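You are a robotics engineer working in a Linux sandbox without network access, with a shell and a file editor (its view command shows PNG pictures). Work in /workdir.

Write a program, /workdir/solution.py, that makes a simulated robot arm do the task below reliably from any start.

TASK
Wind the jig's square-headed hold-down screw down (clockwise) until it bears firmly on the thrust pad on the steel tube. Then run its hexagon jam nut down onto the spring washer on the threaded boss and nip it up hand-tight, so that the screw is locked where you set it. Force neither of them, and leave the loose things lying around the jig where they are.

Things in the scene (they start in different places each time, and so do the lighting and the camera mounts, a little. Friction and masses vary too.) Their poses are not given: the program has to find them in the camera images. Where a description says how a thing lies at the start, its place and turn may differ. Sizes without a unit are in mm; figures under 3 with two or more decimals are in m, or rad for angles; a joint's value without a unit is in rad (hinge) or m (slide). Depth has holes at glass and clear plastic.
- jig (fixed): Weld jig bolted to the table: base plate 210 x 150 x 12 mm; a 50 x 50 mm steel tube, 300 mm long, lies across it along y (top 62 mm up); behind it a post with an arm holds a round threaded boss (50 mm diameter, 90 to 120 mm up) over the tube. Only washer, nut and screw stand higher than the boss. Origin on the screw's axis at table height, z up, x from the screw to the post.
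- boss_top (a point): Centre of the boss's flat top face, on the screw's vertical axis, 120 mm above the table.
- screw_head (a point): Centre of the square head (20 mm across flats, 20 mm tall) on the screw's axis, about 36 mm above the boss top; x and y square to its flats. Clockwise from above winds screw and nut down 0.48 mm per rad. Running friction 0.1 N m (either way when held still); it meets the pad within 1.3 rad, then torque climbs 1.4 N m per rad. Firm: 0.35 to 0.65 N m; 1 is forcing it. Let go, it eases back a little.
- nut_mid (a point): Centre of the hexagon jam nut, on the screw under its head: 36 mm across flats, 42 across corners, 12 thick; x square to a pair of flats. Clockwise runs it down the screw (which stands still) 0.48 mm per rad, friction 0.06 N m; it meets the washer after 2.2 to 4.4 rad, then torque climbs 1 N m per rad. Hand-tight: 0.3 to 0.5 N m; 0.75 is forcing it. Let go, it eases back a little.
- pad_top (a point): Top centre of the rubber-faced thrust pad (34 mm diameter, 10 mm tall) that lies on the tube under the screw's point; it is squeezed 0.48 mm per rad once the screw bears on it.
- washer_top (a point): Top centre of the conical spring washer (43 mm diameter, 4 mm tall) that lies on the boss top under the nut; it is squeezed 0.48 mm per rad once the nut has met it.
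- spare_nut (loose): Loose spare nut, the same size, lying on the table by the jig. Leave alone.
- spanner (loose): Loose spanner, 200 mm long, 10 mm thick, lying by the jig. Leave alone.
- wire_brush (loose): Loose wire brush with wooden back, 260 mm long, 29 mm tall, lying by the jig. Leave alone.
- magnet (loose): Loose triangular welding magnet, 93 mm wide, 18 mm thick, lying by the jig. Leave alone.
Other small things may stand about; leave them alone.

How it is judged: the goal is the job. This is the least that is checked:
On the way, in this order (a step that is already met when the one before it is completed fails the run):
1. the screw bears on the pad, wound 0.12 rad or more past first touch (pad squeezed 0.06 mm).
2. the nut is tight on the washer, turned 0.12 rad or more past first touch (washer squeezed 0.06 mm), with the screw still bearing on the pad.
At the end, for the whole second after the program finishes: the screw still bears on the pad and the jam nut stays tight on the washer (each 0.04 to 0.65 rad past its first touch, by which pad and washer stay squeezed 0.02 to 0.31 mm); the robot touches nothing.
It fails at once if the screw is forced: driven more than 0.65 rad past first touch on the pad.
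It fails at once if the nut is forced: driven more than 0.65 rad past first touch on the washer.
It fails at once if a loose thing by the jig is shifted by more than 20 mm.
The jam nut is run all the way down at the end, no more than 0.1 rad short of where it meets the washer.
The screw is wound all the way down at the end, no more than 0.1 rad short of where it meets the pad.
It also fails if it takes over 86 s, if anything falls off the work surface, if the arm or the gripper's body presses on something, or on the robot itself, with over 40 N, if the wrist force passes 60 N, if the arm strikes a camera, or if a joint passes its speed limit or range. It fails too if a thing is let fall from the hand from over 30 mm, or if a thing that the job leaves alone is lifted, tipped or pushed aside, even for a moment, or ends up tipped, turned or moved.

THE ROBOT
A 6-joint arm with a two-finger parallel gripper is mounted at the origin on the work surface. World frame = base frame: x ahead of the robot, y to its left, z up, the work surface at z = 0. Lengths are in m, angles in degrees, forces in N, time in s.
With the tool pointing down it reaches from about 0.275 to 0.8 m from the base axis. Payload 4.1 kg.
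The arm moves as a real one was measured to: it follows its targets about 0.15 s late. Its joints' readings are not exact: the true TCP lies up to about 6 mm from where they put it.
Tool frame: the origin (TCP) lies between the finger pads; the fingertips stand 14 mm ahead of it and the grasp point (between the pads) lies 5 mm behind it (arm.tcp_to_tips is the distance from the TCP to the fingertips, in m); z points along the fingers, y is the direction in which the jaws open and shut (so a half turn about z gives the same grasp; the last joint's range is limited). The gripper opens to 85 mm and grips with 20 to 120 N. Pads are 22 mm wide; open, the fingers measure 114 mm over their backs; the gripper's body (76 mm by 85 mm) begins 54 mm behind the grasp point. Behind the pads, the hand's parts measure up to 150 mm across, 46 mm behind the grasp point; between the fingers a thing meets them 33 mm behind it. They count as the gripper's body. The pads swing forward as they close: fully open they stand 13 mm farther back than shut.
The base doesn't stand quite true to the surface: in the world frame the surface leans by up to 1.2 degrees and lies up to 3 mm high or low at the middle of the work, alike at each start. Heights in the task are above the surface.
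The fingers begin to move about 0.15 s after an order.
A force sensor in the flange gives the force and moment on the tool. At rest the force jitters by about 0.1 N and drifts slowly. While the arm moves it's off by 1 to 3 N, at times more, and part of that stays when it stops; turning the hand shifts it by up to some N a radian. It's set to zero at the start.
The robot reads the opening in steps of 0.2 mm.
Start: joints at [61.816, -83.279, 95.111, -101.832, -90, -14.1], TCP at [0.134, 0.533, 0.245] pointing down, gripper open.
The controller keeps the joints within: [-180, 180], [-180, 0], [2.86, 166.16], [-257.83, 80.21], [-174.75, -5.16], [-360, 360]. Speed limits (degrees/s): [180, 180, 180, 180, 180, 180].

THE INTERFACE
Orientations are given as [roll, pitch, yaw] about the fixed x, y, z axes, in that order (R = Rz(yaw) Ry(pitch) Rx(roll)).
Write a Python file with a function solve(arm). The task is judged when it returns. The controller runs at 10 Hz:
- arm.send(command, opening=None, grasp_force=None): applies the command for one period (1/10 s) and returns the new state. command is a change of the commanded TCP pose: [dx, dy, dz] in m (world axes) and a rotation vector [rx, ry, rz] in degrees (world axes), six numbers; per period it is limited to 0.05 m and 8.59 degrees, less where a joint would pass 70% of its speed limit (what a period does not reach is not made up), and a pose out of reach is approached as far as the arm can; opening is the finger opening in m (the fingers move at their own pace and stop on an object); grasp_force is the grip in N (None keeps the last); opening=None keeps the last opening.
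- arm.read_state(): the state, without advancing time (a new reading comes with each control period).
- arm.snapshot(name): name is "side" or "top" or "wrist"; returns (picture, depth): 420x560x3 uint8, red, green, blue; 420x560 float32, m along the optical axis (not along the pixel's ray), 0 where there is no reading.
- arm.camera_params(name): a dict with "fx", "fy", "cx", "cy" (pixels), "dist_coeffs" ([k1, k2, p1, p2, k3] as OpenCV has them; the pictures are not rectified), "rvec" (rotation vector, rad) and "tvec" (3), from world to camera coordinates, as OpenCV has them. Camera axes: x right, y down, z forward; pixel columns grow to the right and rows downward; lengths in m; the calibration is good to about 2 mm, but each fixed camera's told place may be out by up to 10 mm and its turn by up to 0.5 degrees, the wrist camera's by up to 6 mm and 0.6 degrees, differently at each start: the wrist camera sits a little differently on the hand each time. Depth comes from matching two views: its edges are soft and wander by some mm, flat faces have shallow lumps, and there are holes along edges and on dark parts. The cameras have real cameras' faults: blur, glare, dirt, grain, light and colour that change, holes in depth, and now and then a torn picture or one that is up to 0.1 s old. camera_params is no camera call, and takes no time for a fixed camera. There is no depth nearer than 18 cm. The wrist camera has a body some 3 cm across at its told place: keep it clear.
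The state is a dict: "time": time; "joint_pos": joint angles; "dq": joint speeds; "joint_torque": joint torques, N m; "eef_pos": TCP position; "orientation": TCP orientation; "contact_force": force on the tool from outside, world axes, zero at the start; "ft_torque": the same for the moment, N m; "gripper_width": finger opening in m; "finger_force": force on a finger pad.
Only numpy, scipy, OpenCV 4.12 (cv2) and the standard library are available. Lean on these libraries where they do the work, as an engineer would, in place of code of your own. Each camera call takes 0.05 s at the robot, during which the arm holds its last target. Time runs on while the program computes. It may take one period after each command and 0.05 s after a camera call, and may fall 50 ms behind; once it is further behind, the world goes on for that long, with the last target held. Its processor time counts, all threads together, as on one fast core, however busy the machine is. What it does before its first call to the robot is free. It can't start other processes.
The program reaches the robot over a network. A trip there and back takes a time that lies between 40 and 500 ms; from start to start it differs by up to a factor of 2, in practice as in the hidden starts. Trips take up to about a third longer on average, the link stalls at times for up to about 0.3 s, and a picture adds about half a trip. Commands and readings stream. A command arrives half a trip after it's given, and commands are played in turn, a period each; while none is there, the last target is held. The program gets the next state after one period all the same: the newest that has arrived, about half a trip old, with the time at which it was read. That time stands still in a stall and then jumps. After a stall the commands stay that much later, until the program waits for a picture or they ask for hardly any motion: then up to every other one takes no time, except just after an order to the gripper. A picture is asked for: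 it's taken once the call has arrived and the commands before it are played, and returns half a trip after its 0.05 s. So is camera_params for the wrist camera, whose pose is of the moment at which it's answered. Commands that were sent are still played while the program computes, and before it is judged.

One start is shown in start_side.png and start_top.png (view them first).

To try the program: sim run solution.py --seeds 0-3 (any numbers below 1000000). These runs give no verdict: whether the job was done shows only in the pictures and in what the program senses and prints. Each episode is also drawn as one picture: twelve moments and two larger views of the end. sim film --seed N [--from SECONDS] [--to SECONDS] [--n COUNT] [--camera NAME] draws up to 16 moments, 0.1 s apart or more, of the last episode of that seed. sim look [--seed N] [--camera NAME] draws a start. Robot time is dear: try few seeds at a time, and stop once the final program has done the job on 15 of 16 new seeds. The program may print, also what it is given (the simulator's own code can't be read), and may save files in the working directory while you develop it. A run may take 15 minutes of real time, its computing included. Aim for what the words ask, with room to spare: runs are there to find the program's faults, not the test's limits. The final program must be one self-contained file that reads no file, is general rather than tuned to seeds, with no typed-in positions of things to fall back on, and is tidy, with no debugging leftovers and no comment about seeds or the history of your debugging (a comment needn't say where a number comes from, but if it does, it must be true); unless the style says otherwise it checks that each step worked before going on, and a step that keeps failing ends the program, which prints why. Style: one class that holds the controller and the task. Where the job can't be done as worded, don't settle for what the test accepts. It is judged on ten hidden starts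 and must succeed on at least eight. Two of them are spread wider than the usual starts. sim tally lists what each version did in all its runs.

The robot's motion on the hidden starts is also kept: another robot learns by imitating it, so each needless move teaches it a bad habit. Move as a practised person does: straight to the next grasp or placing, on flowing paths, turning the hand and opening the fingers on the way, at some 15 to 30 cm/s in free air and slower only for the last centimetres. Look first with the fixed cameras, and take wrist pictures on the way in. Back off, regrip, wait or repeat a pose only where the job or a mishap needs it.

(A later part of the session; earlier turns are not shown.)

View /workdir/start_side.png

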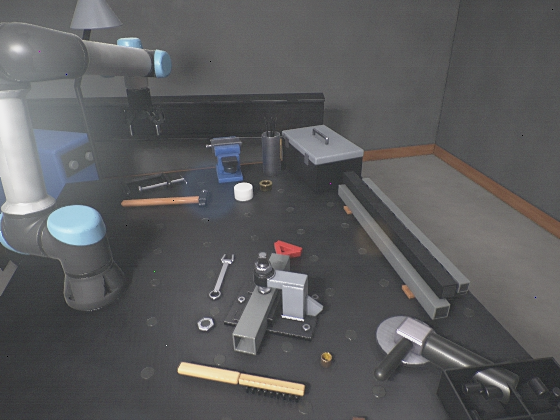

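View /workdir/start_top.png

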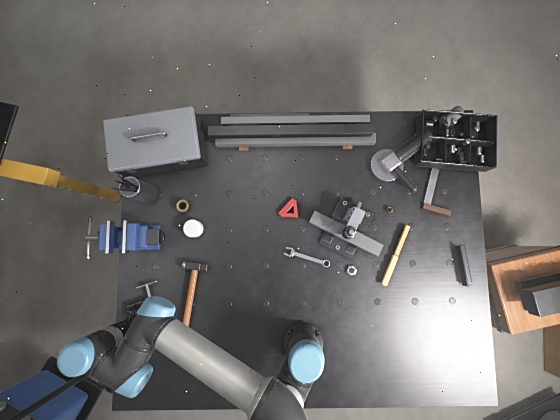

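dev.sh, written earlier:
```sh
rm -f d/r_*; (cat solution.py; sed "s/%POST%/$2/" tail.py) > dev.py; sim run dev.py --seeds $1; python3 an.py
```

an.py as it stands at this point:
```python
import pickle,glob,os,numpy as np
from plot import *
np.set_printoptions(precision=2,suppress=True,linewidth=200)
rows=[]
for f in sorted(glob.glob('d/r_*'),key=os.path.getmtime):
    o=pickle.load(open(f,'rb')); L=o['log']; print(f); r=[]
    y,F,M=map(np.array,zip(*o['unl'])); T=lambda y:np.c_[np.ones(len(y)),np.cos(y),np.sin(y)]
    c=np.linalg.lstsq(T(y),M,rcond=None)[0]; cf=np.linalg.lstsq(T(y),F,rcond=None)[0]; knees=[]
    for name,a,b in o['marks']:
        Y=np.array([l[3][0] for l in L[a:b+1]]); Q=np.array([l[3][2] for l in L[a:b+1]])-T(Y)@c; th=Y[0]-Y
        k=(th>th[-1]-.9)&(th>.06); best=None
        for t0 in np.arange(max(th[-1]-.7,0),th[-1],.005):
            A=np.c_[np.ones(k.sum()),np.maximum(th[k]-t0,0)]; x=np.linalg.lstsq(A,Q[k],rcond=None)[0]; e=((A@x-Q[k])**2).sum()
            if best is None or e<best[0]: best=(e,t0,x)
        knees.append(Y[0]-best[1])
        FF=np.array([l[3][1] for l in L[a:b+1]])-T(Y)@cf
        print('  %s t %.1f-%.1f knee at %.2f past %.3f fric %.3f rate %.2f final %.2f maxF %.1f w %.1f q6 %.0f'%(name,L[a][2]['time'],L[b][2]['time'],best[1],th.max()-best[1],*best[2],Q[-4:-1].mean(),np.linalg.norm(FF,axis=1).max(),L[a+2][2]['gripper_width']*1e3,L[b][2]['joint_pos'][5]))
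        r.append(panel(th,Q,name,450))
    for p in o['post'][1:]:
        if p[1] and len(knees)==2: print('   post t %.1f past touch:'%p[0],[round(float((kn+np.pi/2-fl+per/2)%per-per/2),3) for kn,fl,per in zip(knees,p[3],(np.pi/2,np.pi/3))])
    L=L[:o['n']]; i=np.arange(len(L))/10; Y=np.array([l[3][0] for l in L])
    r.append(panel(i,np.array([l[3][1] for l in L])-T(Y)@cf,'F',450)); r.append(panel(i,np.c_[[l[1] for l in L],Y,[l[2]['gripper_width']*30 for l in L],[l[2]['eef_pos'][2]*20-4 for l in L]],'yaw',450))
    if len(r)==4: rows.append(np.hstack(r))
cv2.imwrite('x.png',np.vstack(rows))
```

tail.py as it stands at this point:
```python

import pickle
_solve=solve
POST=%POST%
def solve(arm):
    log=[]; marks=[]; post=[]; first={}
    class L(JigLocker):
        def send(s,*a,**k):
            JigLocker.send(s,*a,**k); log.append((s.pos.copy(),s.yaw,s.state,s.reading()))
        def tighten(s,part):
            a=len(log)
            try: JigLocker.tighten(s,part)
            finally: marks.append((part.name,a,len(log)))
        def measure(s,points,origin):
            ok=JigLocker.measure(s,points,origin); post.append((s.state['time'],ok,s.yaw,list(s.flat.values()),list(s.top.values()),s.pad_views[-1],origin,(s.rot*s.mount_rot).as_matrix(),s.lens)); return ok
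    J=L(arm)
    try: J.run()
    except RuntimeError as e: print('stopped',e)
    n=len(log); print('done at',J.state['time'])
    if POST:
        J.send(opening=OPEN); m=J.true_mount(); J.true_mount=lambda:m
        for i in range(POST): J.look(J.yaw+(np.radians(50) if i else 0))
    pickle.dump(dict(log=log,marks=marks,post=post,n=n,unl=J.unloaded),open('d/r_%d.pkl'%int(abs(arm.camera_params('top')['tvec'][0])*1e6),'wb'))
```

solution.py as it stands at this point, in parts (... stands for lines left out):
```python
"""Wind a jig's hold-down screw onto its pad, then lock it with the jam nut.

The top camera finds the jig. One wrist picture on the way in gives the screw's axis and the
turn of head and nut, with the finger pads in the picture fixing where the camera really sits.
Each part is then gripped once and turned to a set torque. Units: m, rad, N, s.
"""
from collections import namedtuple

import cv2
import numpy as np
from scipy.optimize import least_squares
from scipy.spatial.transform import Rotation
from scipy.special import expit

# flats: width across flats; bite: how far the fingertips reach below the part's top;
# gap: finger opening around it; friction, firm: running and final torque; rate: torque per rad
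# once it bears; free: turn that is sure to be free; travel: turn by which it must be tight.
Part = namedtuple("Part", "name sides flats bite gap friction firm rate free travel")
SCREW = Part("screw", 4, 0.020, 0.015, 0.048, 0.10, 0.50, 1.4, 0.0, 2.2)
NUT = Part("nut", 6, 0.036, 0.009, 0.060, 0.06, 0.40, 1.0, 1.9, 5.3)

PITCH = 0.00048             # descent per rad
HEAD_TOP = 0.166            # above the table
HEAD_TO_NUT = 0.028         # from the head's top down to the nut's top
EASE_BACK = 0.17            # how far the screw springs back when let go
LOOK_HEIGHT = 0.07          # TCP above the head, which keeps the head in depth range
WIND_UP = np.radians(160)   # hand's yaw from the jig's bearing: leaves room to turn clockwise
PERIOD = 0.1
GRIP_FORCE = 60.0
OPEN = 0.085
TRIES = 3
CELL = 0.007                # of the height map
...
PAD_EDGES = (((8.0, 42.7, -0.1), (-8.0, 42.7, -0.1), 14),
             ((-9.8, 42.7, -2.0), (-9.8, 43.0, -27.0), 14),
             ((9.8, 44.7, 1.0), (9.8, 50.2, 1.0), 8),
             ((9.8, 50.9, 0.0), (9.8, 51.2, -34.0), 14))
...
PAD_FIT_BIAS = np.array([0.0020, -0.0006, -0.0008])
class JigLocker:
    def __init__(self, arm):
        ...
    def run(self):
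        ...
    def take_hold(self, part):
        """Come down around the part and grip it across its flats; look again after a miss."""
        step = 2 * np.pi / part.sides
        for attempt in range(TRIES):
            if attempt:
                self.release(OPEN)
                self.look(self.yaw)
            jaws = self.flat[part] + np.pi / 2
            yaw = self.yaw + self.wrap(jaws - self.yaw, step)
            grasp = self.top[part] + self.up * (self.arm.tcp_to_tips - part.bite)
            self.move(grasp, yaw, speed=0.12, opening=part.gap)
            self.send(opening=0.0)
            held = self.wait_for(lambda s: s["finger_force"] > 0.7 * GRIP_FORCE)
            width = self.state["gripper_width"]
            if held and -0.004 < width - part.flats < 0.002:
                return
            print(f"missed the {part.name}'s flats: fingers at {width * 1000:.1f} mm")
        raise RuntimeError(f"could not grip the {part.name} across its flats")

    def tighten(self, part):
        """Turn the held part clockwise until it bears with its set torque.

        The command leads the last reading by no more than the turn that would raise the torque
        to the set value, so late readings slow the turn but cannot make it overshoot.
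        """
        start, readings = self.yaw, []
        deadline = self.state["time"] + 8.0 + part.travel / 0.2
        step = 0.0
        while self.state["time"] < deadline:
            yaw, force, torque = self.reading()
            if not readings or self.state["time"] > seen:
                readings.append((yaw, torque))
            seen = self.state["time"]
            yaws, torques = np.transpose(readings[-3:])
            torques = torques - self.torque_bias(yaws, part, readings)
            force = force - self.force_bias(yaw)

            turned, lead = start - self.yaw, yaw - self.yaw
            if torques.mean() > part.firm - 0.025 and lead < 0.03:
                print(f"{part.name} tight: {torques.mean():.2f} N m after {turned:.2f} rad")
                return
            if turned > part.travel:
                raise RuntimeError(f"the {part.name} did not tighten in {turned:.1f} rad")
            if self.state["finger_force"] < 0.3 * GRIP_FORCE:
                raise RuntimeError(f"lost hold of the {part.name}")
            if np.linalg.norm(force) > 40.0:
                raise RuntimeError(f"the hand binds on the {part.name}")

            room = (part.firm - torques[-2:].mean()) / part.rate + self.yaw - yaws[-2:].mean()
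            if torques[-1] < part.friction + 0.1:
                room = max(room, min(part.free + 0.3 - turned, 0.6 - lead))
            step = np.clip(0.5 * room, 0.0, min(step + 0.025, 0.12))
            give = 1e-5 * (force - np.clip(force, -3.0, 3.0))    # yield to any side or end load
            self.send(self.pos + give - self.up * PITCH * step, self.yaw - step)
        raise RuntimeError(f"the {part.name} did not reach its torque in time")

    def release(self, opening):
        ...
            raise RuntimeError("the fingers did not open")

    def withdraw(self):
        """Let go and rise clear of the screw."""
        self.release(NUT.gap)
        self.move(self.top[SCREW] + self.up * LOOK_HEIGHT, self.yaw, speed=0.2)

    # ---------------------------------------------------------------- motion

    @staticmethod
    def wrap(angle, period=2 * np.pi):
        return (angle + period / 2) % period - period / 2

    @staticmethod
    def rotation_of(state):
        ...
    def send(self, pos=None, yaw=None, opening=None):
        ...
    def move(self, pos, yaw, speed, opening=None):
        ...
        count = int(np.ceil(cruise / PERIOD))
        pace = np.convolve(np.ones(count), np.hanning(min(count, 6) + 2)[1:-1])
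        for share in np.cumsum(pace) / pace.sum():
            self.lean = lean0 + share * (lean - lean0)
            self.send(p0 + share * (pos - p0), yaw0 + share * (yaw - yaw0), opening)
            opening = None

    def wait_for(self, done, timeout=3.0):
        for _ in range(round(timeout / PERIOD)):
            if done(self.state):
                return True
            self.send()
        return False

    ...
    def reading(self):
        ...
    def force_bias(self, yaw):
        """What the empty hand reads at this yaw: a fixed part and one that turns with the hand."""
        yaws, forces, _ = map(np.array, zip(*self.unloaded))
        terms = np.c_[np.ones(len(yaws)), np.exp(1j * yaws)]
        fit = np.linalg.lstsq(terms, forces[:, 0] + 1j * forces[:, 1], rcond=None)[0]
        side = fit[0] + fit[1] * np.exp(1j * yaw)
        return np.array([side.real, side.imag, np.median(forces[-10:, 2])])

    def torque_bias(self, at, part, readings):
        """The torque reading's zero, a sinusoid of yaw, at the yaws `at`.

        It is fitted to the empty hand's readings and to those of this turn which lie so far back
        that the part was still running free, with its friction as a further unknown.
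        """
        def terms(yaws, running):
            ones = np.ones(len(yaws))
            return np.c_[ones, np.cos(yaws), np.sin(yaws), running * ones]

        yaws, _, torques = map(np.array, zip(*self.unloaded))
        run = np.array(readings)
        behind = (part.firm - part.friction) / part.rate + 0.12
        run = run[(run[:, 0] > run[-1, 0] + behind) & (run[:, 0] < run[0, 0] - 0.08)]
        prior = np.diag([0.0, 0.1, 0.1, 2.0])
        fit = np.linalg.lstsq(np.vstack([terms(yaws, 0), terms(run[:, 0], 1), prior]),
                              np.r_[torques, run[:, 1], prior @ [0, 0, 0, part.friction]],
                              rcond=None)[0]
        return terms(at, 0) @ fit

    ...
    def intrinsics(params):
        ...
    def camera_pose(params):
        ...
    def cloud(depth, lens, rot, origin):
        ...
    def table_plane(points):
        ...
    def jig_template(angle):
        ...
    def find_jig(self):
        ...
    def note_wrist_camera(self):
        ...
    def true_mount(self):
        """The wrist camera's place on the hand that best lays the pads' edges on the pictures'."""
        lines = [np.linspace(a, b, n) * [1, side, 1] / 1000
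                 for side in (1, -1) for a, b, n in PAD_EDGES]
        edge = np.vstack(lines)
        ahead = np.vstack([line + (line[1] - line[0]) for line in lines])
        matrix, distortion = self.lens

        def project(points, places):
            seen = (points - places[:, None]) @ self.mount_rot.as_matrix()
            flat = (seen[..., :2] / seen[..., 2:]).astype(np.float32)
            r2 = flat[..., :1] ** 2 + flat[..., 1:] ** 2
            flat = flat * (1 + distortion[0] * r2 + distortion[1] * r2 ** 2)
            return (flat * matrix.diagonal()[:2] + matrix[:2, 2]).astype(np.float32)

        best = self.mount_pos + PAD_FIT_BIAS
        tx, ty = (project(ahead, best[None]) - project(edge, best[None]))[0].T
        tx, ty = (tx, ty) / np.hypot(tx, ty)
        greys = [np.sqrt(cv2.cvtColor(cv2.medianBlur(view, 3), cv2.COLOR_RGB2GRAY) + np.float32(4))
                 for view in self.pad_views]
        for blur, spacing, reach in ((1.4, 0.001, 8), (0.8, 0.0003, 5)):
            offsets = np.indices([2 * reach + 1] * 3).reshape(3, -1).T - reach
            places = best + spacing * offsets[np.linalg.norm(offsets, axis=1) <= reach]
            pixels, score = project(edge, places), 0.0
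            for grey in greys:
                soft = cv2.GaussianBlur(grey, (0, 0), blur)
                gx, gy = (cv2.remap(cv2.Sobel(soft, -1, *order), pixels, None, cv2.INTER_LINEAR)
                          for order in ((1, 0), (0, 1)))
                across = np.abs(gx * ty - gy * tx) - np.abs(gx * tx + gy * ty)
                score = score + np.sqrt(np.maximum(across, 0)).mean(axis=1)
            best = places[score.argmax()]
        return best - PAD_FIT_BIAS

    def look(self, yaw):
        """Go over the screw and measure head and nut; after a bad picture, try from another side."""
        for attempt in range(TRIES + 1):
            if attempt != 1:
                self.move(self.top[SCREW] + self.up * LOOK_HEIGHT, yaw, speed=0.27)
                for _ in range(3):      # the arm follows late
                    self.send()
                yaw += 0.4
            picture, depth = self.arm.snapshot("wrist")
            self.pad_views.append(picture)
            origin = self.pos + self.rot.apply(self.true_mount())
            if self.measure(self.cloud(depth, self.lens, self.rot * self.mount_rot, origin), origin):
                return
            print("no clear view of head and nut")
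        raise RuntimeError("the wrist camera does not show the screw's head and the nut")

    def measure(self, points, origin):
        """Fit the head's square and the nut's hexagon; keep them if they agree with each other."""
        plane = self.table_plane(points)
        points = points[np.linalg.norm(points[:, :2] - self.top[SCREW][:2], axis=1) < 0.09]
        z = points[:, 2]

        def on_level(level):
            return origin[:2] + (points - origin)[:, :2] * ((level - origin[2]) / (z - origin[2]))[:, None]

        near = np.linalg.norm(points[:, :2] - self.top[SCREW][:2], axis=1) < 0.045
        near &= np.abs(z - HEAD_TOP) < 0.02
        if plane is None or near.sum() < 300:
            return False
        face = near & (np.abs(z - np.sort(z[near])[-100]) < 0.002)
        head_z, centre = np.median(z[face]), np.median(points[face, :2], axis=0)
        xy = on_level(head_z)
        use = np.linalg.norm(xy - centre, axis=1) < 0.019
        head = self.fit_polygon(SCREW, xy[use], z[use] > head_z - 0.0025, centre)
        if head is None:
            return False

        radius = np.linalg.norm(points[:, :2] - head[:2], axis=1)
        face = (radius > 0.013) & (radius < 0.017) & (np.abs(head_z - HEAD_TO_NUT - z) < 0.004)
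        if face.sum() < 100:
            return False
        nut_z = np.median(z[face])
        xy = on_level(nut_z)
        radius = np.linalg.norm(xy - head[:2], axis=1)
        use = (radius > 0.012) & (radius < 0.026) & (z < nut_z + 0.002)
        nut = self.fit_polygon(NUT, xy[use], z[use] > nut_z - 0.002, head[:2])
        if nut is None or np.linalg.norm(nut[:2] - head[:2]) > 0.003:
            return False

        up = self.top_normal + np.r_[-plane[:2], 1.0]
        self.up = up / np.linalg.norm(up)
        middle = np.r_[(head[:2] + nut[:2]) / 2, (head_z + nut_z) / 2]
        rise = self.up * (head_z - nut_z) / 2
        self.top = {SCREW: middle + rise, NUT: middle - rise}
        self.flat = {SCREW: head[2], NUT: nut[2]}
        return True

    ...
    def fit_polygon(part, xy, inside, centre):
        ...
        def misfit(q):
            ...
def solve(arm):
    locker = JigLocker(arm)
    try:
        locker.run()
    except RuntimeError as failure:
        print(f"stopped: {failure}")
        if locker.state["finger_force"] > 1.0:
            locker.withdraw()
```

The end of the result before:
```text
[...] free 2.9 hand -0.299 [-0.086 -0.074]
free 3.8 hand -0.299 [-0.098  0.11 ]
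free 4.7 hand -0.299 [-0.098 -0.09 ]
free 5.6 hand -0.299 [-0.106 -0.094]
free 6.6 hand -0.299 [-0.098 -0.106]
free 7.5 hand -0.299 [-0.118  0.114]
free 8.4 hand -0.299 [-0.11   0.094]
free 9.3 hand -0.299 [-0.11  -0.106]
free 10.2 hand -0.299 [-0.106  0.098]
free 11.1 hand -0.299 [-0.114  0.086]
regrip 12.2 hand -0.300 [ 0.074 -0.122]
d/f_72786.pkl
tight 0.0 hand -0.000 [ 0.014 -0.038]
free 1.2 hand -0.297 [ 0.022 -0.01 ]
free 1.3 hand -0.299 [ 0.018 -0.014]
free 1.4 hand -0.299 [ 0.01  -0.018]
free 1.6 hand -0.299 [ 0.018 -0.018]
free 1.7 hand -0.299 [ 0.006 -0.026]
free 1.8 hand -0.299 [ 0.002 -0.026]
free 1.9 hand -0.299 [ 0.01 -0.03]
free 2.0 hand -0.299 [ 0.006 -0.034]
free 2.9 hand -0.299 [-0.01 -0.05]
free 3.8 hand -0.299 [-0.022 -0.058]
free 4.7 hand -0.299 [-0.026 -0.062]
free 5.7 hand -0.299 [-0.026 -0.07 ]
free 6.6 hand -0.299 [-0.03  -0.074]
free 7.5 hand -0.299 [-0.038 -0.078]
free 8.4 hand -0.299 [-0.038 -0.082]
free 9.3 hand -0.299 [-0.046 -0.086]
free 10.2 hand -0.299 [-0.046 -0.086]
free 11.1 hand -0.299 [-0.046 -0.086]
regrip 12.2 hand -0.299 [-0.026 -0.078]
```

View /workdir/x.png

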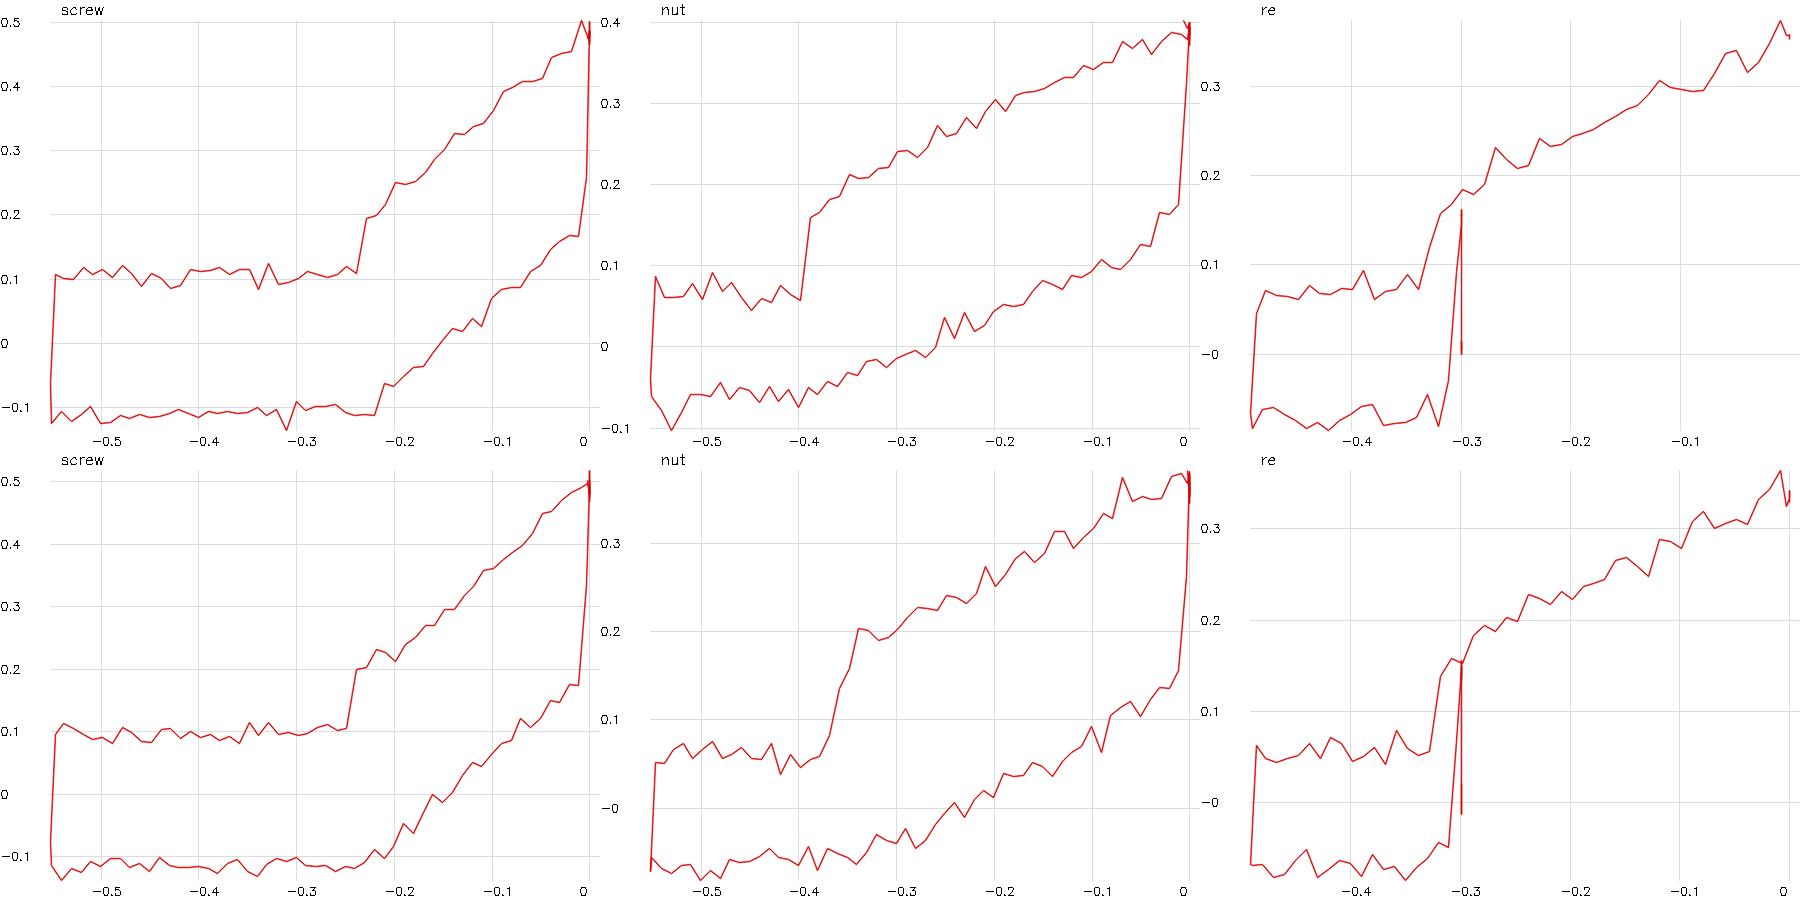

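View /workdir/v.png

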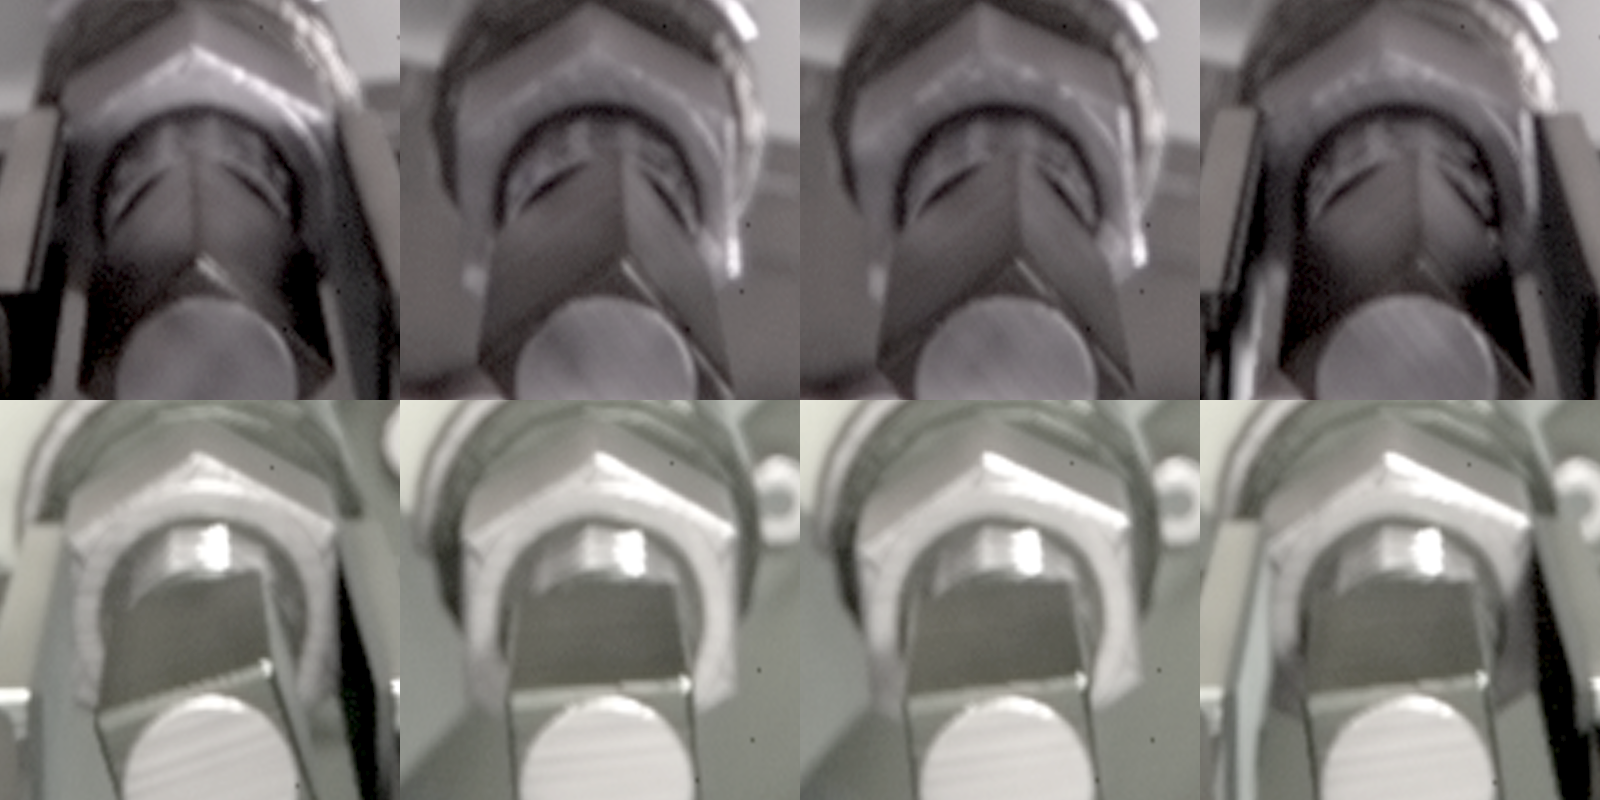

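```bash
cd /workdir; cat > v12.py <<'E'
import pickle,glob,numpy as np,cv2,sys
def head(im,c,R,top,lens):
    v,u=(np.mgrid[:200,:200]-99.5)*.00015
    X=((top+np.stack([u,-v,0*u],-1))-c)@R
    uv=cv2.projectPoints(X.reshape(-1,3),np.zeros(3),np.zeros(3),*lens)[0].reshape(200,200,2).astype(np.float32)
    I=cv2.remap(im,uv,None,cv2.INTER_CUBIC); g=I.mean(2).astype(np.float32); g=cv2.GaussianBlur(g,(0,0),1.5)-cv2.GaussianBlur(g,(0,0),4)
    A=np.arange(0,np.pi,.004); m=np.hypot(u,v)<.0065; uu,vv,gg=u[m],v[m],np.clip(g[m],-4,4)
    sc=[]
    for a in A:
        b=((uu*np.cos(a)+vv*np.sin(a))/.0002+40); i=b.astype(int); w=b-i
        sc.append((((np.bincount(i,gg*(1-w),90)+np.bincount(i+1,gg*w,90)))**2).sum())
    return A[np.argmax(sc)],max(sc)/np.median(sc),I
if __name__=='__main__':
  rows=[]
  for f in sorted(glob.glob('d/[ef]_*')):
    o=pickle.load(open(f,'rb')); print(f); r=[]; out=''
    for tag,t,w,im,c,R,yaw in o['shots']:
        a,q,I=head(im,c,R,o['top'][0]-[0,0,.0005],o['lens']); out+='%s %.1f: %.3f (%.0f) | '%(tag,t,a,q); r.append(I)
    print(out); rows.append(np.hstack([r[i] for i in np.linspace(0,len(r)-1,8).astype(int)]))
  cv2.imwrite('v.png',np.vstack(rows))
E
python3 v12.py
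```

View /workdir/v.png

```text
d/e_67773.pkl
screw 8.6: 2.364 (5) | screw 8.7: 2.368 (5) | screw 8.9: 2.364 (5) | screw 9.1: 0.072 (3) | screw 9.2: 0.680 (4) | screw 9.3: 0.660 (5) | screw 9.4: 0.656 (4) | screw 9.5: 0.652 (5) | screw 9.6: 0.648 (4) | screw 9.7: 0.644 (5) | screw 9.8: 0.648 (5) | screw 9.9: 0.648 (6) | screw 10.9: 0.636 (5) | screw 11.8: 0.624 (6) | screw 12.7: 0.624 (6) | screw 13.6: 0.616 (7) | screw 14.5: 0.612 (6) | screw 15.4: 0.608 (6) | nut 21.4: 1.104 (2) | nut 21.6: 1.088 (2) | nut 21.8: 1.112 (2) | nut 21.9: 2.804 (2) | nut 22.0: 1.672 (3) | nut 22.1: 1.700 (4) | nut 22.2: 1.676 (4) | nut 22.3: 1.664 (4) | nut 22.4: 1.644 (4) | nut 22.5: 1.632 (4) | nut 22.6: 1.636 (4) | nut 22.8: 1.640 (4) | nut 23.7: 1.704 (5) | nut 24.6: 1.680 (4) | nut 25.5: 1.696 (6) | nut 26.4: 1.692 (6) | nut 27.4: 1.716 (5) | nut 28.3: 1.696 (6) | 
d/e_72786.pkl
screw 8.0: 0.060 (9) | screw 8.2: 0.060 (8) | screw 8.4: 0.064 (8) | screw 8.5: 0.128 (3) | screw 8.6: 0.324 (2) | screw 8.7: 0.620 (2) | screw 8.8: 0.636 (2) | screw 8.9: 0.636 (2) | screw 9.0: 0.636 (2) | screw 9.1: 0.652 (2) | screw 9.2: 0.604 (2) | screw 9.4: 2.760 (2) | screw 10.3: 0.624 (2) | screw 11.2: 0.620 (2) | screw 12.1: 0.624 (2) | screw 13.0: 0.652 (2) | screw 13.9: 0.624 (3) | screw 14.8: 0.572 (3) | nut 21.7: 1.220 (28) | nut 21.8: 1.220 (31) | nut 22.0: 1.220 (31) | nut 22.1: 1.208 (25) | nut 22.2: 1.168 (31) | nut 22.3: 1.148 (31) | nut 22.4: 1.140 (32) | nut 22.5: 1.140 (31) | nut 22.6: 1.140 (32) | nut 22.8: 1.140 (30) | nut 22.9: 1.136 (32) | nut 23.0: 1.136 (34) | nut 23.9: 1.124 (39) | nut 24.8: 1.116 (36) | nut 25.7: 1.112 (37) | nut 26.6: 1.104 (37) | nut 27.6: 1.100 (37) | nut 28.5: 1.100 (41) | 
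d/f_67773.pkl
tight 39.3: 2.288 (2) | free 40.5: 0.636 (14) | free 40.6: 0.636 (16) | free 40.7: 0.636 (16) | free 40.9: 0.640 (16) | free 41.0: 0.636 (19) | free 41.1: 0.636 (18) | free 41.2: 0.636 (15) | free 41.3: 0.632 (20) | free 42.2: 0.624 (19) | free 43.1: 0.612 (16) | free 44.0: 0.612 (18) | free 45.0: 0.604 (14) | free 45.9: 0.604 (14) | free 46.8: 0.600 (12) | free 47.7: 0.596 (13) | free 48.6: 0.596 (11) | free 49.5: 0.588 (11) | free 50.5: 0.592 (11) | regrip 51.5: 0.604 (4) | 
d/f_72786.pkl
tight 39.8: 1.208 (21) | free 41.0: 1.128 (22) | free 41.1: 1.128 (22) | free 41.2: 1.132 (22) | free 41.3: 1.128 (22) | free 41.4: 1.128 (22) | free 41.5: 1.124 (22) | free 41.6: 1.124 (22) | free 41.8: 1.124 (22) | free 42.7: 1.116 (21) | free 43.6: 1.112 (23) | free 44.5: 1.104 (23) | free 45.4: 1.100 (22) | free 46.4: 1.096 (23) | free 47.3: 1.096 (21) | free 48.2: 1.092 (20) | free 49.1: 1.088 (21) | free 50.0: 1.088 (21) | free 50.9: 1.088 (20) | regrip 51.9: 1.088 (16) |
```

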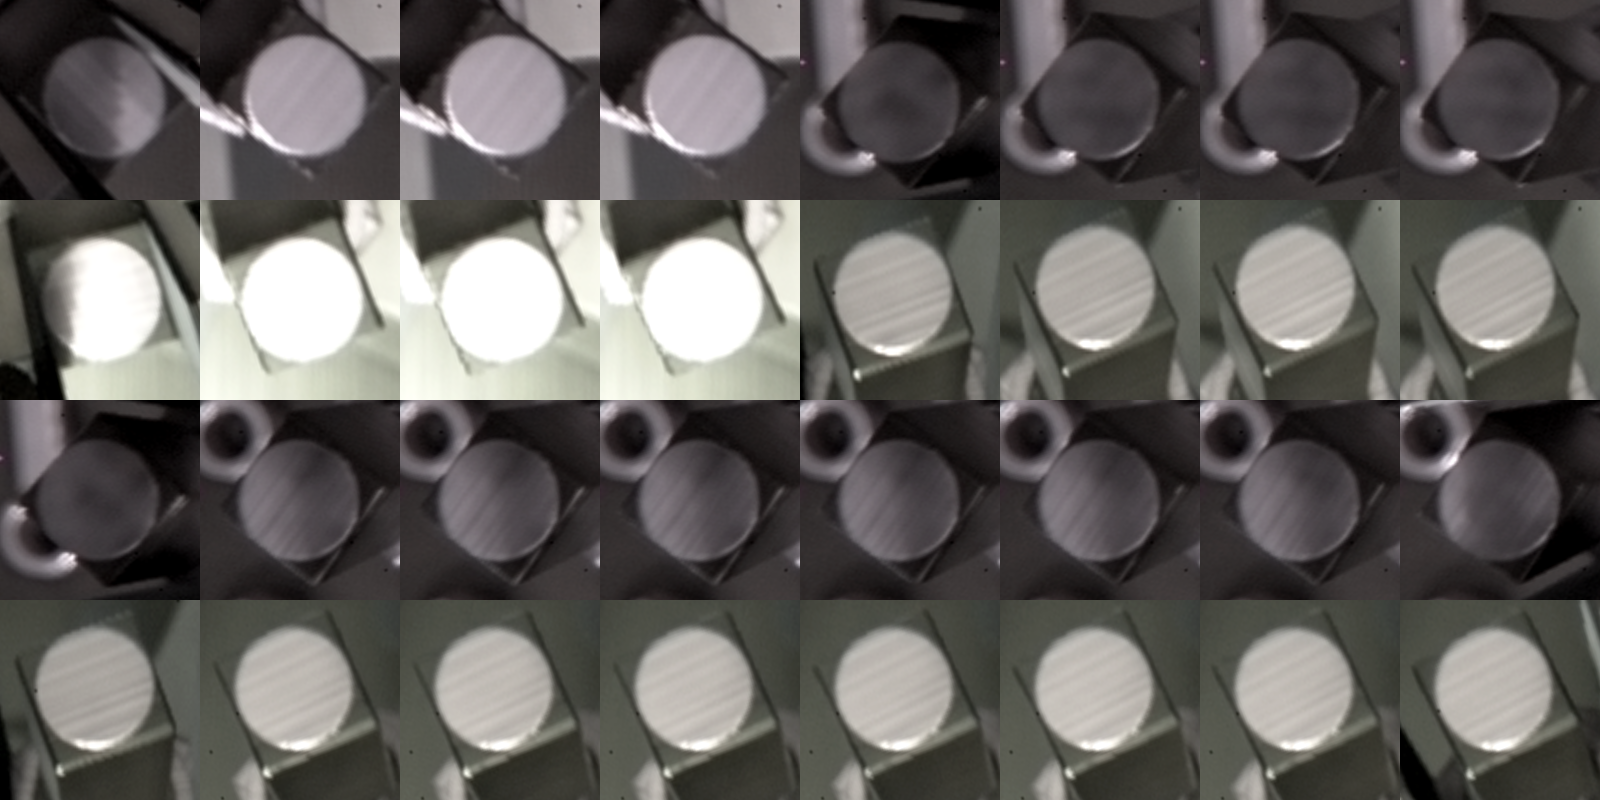

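```bash
cd /workdir; python3 - <<'E'
s=open('solution.py').read()
def rep(a,b):
    global s
    assert s.count(a)==1,a
    s=s.replace(a,b)
rep('''# once it bears; free: turn that is sure to be free; travel: turn by which it must be tight.''',
'''# once it bears; free: least turn before it bears; travel: turn by which it must be tight.''')
rep("0.40, 1.0, 1.9, 5.3)","0.40, 1.0, 2.2, 5.3)")
rep("EASE_BACK = 0.17            # how far the screw springs back when let go\n",
    "EASE_BACK = 0.15            # how far the screw springs back when let go\nFORCING = 0.65              # turn past first touch that would force either part\n")
rep('''            held = self.wait_for(lambda s: s["finger_force"] > 0.7 * GRIP_FORCE)
            width = self.state["gripper_width"]
            if held and -0.004 < width - part.flats < 0.002:
                return
            print(f"missed the {part.name}'s flats: fingers at {width * 1000:.1f} mm")
''','''            if self.wait_for(lambda s: s["finger_force"] > 0.7 * GRIP_FORCE
                             and -0.004 < s["gripper_width"] - part.flats < 0.002):
                return
            print(f"missed the {part.name}: fingers at {self.state['gripper_width'] * 1000:.1f} mm")
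''')
a=s.index('        The command leads the last'); b=s.index('    # ---------------------------------------------------------------- motion')
s=s[:a]+'''        Where the part may bear, the command leads the last readings only by the turn that would
        raise the torque to the set value, so late readings slow the turn instead of forcing it.
        """
        start, step = self.yaw, 0.0
        readings = {}           # time -> (yaw, torque)
        for _ in range(round((8.0 + part.travel / 0.2) / PERIOD)):
            yaw, force, torque = self.reading()
            readings[self.state["time"]] = yaw, torque
            history = np.array(list(readings.values()))
            yaws, torques = history[-3:].T
            torques = torques - self.torque_bias(yaws, part, history)
            force = force - self.force_bias(yaw)
            turned, lead = start - self.yaw, yaw - self.yaw

            if torques.mean() > part.firm - 0.01 and lead < 0.03:
                print(f"{part.name} tight: {torques.mean():.2f} N m after {turned:.2f} rad")
                return
            if turned > part.travel:
                raise RuntimeError(f"the {part.name} did not tighten in {turned:.1f} rad")
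            if self.state["finger_force"] < 0.3 * GRIP_FORCE:
                raise RuntimeError(f"lost hold of the {part.name}")
            if np.linalg.norm(force) > 40.0:
                raise RuntimeError(f"the hand binds on the {part.name}")

            goal = np.mean((yaws - (part.firm + 0.02 - torques) / part.rate)[-2:])
            room = self.yaw - goal
            if torques[-1] < part.friction + 0.1:
                room = max(room, min(part.free - turned, 0.9 * FORCING - lead))
            step = np.clip(0.5 * room, 0.0, min(step + 0.025, 0.12))
            give = 1e-5 * (force - np.clip(force, -3.0, 3.0))    # yield to any side or end load
            self.send(self.pos + give - self.up * PITCH * step, self.yaw - step)
        raise RuntimeError(f"the {part.name} did not reach its torque in time")

    def release(self, opening):
        self.send(opening=opening)
        self.confirm_open(opening)

    def withdraw(self):
        """Let go and, as the fingers part, rise clear of the screw."""
        self.send(opening=NUT.gap)
        self.send()
        self.move(self.top[SCREW] + self.up * 0.025, self.yaw, speed=0.17)
        self.confirm_open(NUT.gap)

    def confirm_open(self, opening):
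        if not self.wait_for(lambda s: s["gripper_width"] > opening - 0.016
                             and s["finger_force"] < 1.0):
            raise RuntimeError("the fingers did not open")

'''+s[b:]
rep("def wait_for(self, done, timeout=3.0):","def wait_for(self, done, timeout=2.5):")
rep("def torque_bias(self, at, part, readings):","def torque_bias(self, at, part, history):")
rep('''        run = np.array(readings)
        behind = (part.firm - part.friction) / part.rate + 0.12
        run = run[(run[:, 0] > run[-1, 0] + behind) & (run[:, 0] < run[0, 0] - 0.08)]
''','''        turn = history[0, 0] - history[:, 0]
        run = history[(turn > 0.08) & (turn < turn[-1] - FORCING)]
''')
rep("((1.4, 0.001, 8),","((1.4, 0.001, 9),")
a=s.index('    def look(self'); b=s.index('    def measure(self')
s=s[:a]+'''    def look(self, yaw):
        """Go over the screw and measure head and nut; if two pictures fail, turn the hand."""
        for _ in range(TRIES):
            self.move(self.top[SCREW] + self.up * LOOK_HEIGHT, yaw, speed=0.27)
            if not self.wait_for(lambda s: np.linalg.norm(s["eef_pos"] - self.pos) < 0.001):
                raise RuntimeError("the arm did not arrive over the screw")
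            for _ in range(2):
                picture, depth = self.arm.snapshot("wrist")
                self.pad_views.append(picture)
                origin = self.pos + self.rot.apply(self.true_mount())
                points = self.cloud(depth, self.lens, self.rot * self.mount_rot, origin)
                if self.measure(points, origin):
                    return
                print("no clear view of head and nut")
            yaw += 0.4
        raise RuntimeError("the wrist camera does not show the screw's head and the nut")

'''+s[b:]
rep('''            return origin[:2] + (points - origin)[:, :2] * ((level - origin[2]) / (z - origin[2]))[:, None]
''','''            """Where the points' lines of sight cross this height."""
            scale = (level - origin[2]) / (z - origin[2])
            return origin[:2] + (points - origin)[:, :2] * scale[:, None]
''')
rep('''        if locker.state["finger_force"] > 1.0:
            locker.withdraw()
''','''        if locker.state["finger_force"] > 1.0:
            with suppress(RuntimeError):
                locker.withdraw()
''')
rep("from collections import namedtuple\n","from collections import namedtuple\nfrom contextlib import suppress\n")
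open('solution.py','w').write(s)

s=open('an.py').read()
a=s.index("        k=(th>th[-1]-.9)"); b=s.index("        FF=")
s=s[:a]+'''        fr=np.median(Q[(th>.1)&(th<th[-1]-.5)]) if th[-1]>.75 else .11; i=np.nonzero(Q[:-2]<fr+.06)[0][-1]; best=(0,(th[i]+th[i+1])/2,(fr,0)); knees.append(Y[0]-best[1])
'''+s[b:]
s=s.replace("rate %.2f ","%.0f ")
open('an.py','w').write(s)
s=open('tail.py').read()
s=s.replace("dict(log=log,","dict(views=J.pad_views,lens=J.lens,mount=(J.mount_rot,J.mount_pos),log=log,")
open('tail.py','w').write(s)
E
bash dev.sh 6-11 1
```

View /workdir/x.png

```text
seed 6: ran (17.26 s, 0.77 s of it while the program computed)
  peaks (forces smoothed over 0.04 s; joint_speed as a share of its limit): {'wrist_N': 8.98, 'joint_speed': 0.38}
  printed:
    screw tight: 0.50 N m after 1.11 rad
    nut tight: 0.39 N m after 2.87 rad
    done at 14.925
seed 7: ran (18.82 s, 1.32 s of it while the program computed)
  peaks (forces smoothed over 0.04 s; joint_speed as a share of its limit): {'wrist_N': 14.49, 'joint_speed': 0.41}
  printed:
    screw tight: 0.51 N m after 0.74 rad
    nut tight: 0.39 N m after 3.99 rad
    done at 16.35
seed 8: ran (17.81 s, 0.63 s of it while the program computed)
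  peaks (forces smoothed over 0.04 s; joint_speed as a share of its limit): {'wrist_N': 7.28, 'joint_speed': 0.4}
  printed:
    screw tight: 0.49 N m after 1.30 rad
    nut tight: 0.39 N m after 3.20 rad
    done at 15.45
seed 9: ran (18.34 s, 0.83 s of it while the program computed)
  peaks (forces smoothed over 0.04 s; joint_speed as a share of its limit): {'wrist_N': 5.7, 'joint_speed': 0.39}
  printed:
    screw tight: 0.49 N m after 1.31 rad
    nut tight: 0.40 N m after 3.32 rad
    done at 15.5917
seed 10: ran (17.01 s, 0.07 s of it while the program computed)
  peaks (forces smoothed over 0.04 s; joint_speed as a share of its limit): {'wrist_N': 10.95, 'joint_speed': 0.4}
  printed:
    screw tight: 0.49 N m after 1.35 rad
    nut tight: 0.39 N m after 3.05 rad
    done at 14.6583
seed 11: ran (15.86 s)
  peaks (forces smoothed over 0.04 s; joint_speed as a share of its limit): {'wrist_N': 8.56, 'joint_speed': 0.38}
  printed:
    screw tight: 0.49 N m after 0.68 rad
    nut tight: 0.39 N m after 3.17 rad
    done at 13.5083
seed 6 drawn, picture: /workdir/pics/film_27_6.png
seed 7 drawn, picture: /workdir/pics/film_27_7.png
seed 8 drawn, picture: /workdir/pics/film_27_8.png
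seed 9 drawn, picture: /workdir/pics/film_27_9.png
seed 10 drawn, picture: /workdir/pics/film_27_10.png
seed 11 drawn, picture: /workdir/pics/film_27_11.png
6 run
d/r_44615.pkl
  screw t 6.0-8.5 knee at 0.86 past 0.242 fric 0.122 0 final 0.50 maxF 6.5 w 18.3 q6 -130
  nut t 10.2-14.3 knee at 2.50 past 0.370 fric 0.101 0 final 0.41 maxF 9.8 w 34.1 q6 64
   post t 15.8 past touch: [0.106, 0.027]
d/r_32810.pkl
  screw t 6.0-8.9 knee at 1.02 past 0.280 fric 0.129 0 final 0.49 maxF 6.5 w 18.3 q6 -120
  nut t 10.2-14.8 knee at 2.79 past 0.401 fric 0.095 0 final 0.41 maxF 7.9 w 34.1 q6 74
   post t 16.4 past touch: [0.113, 0.039]
d/r_64404.pkl
  screw t 6.5-8.3 knee at 0.50 past 0.242 fric 0.110 0 final 0.50 maxF 6.6 w 18.6 q6 -150
  nut t 10.1-15.8 knee at 3.59 past 0.382 fric 0.094 0 final 0.38 maxF 14.2 w 34.3 q6 105
   post t 17.4 past touch: [0.085, 0.029]
d/r_79313.pkl
  screw t 5.7-8.6 knee at 0.99 past 0.307 fric 0.113 0 final 0.50 maxF 4.1 w 18.6 q6 -62
  nut t 10.1-15.0 knee at 2.90 past 0.416 fric 0.088 0 final 0.40 maxF 6.3 w 34.1 q6 106
   post t 16.9 past touch: [0.137, 0.026]
d/r_41456.pkl
  screw t 5.6-8.5 knee at 1.05 past 0.293 fric 0.109 0 final 0.49 maxF 7.0 w 18.6 q6 -77
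  nut t 9.8-14.1 knee at 2.64 past 0.404 fric 0.089 0 final 0.39 maxF 11.5 w 34.1 q6 89
   post t 15.6 past touch: [0.097, 0.02]
d/r_81175.pkl
  screw t 5.4-7.1 knee at 0.45 past 0.230 fric 0.110 0 final 0.49 maxF 6.6 w 18.6 q6 -127
  nut t 8.4-12.9 knee at 2.78 past 0.376 fric 0.088 0 final 0.41 maxF 8.6 w 34.1 q6 66
   post t 14.4 past touch: [0.082, 0.049]
```

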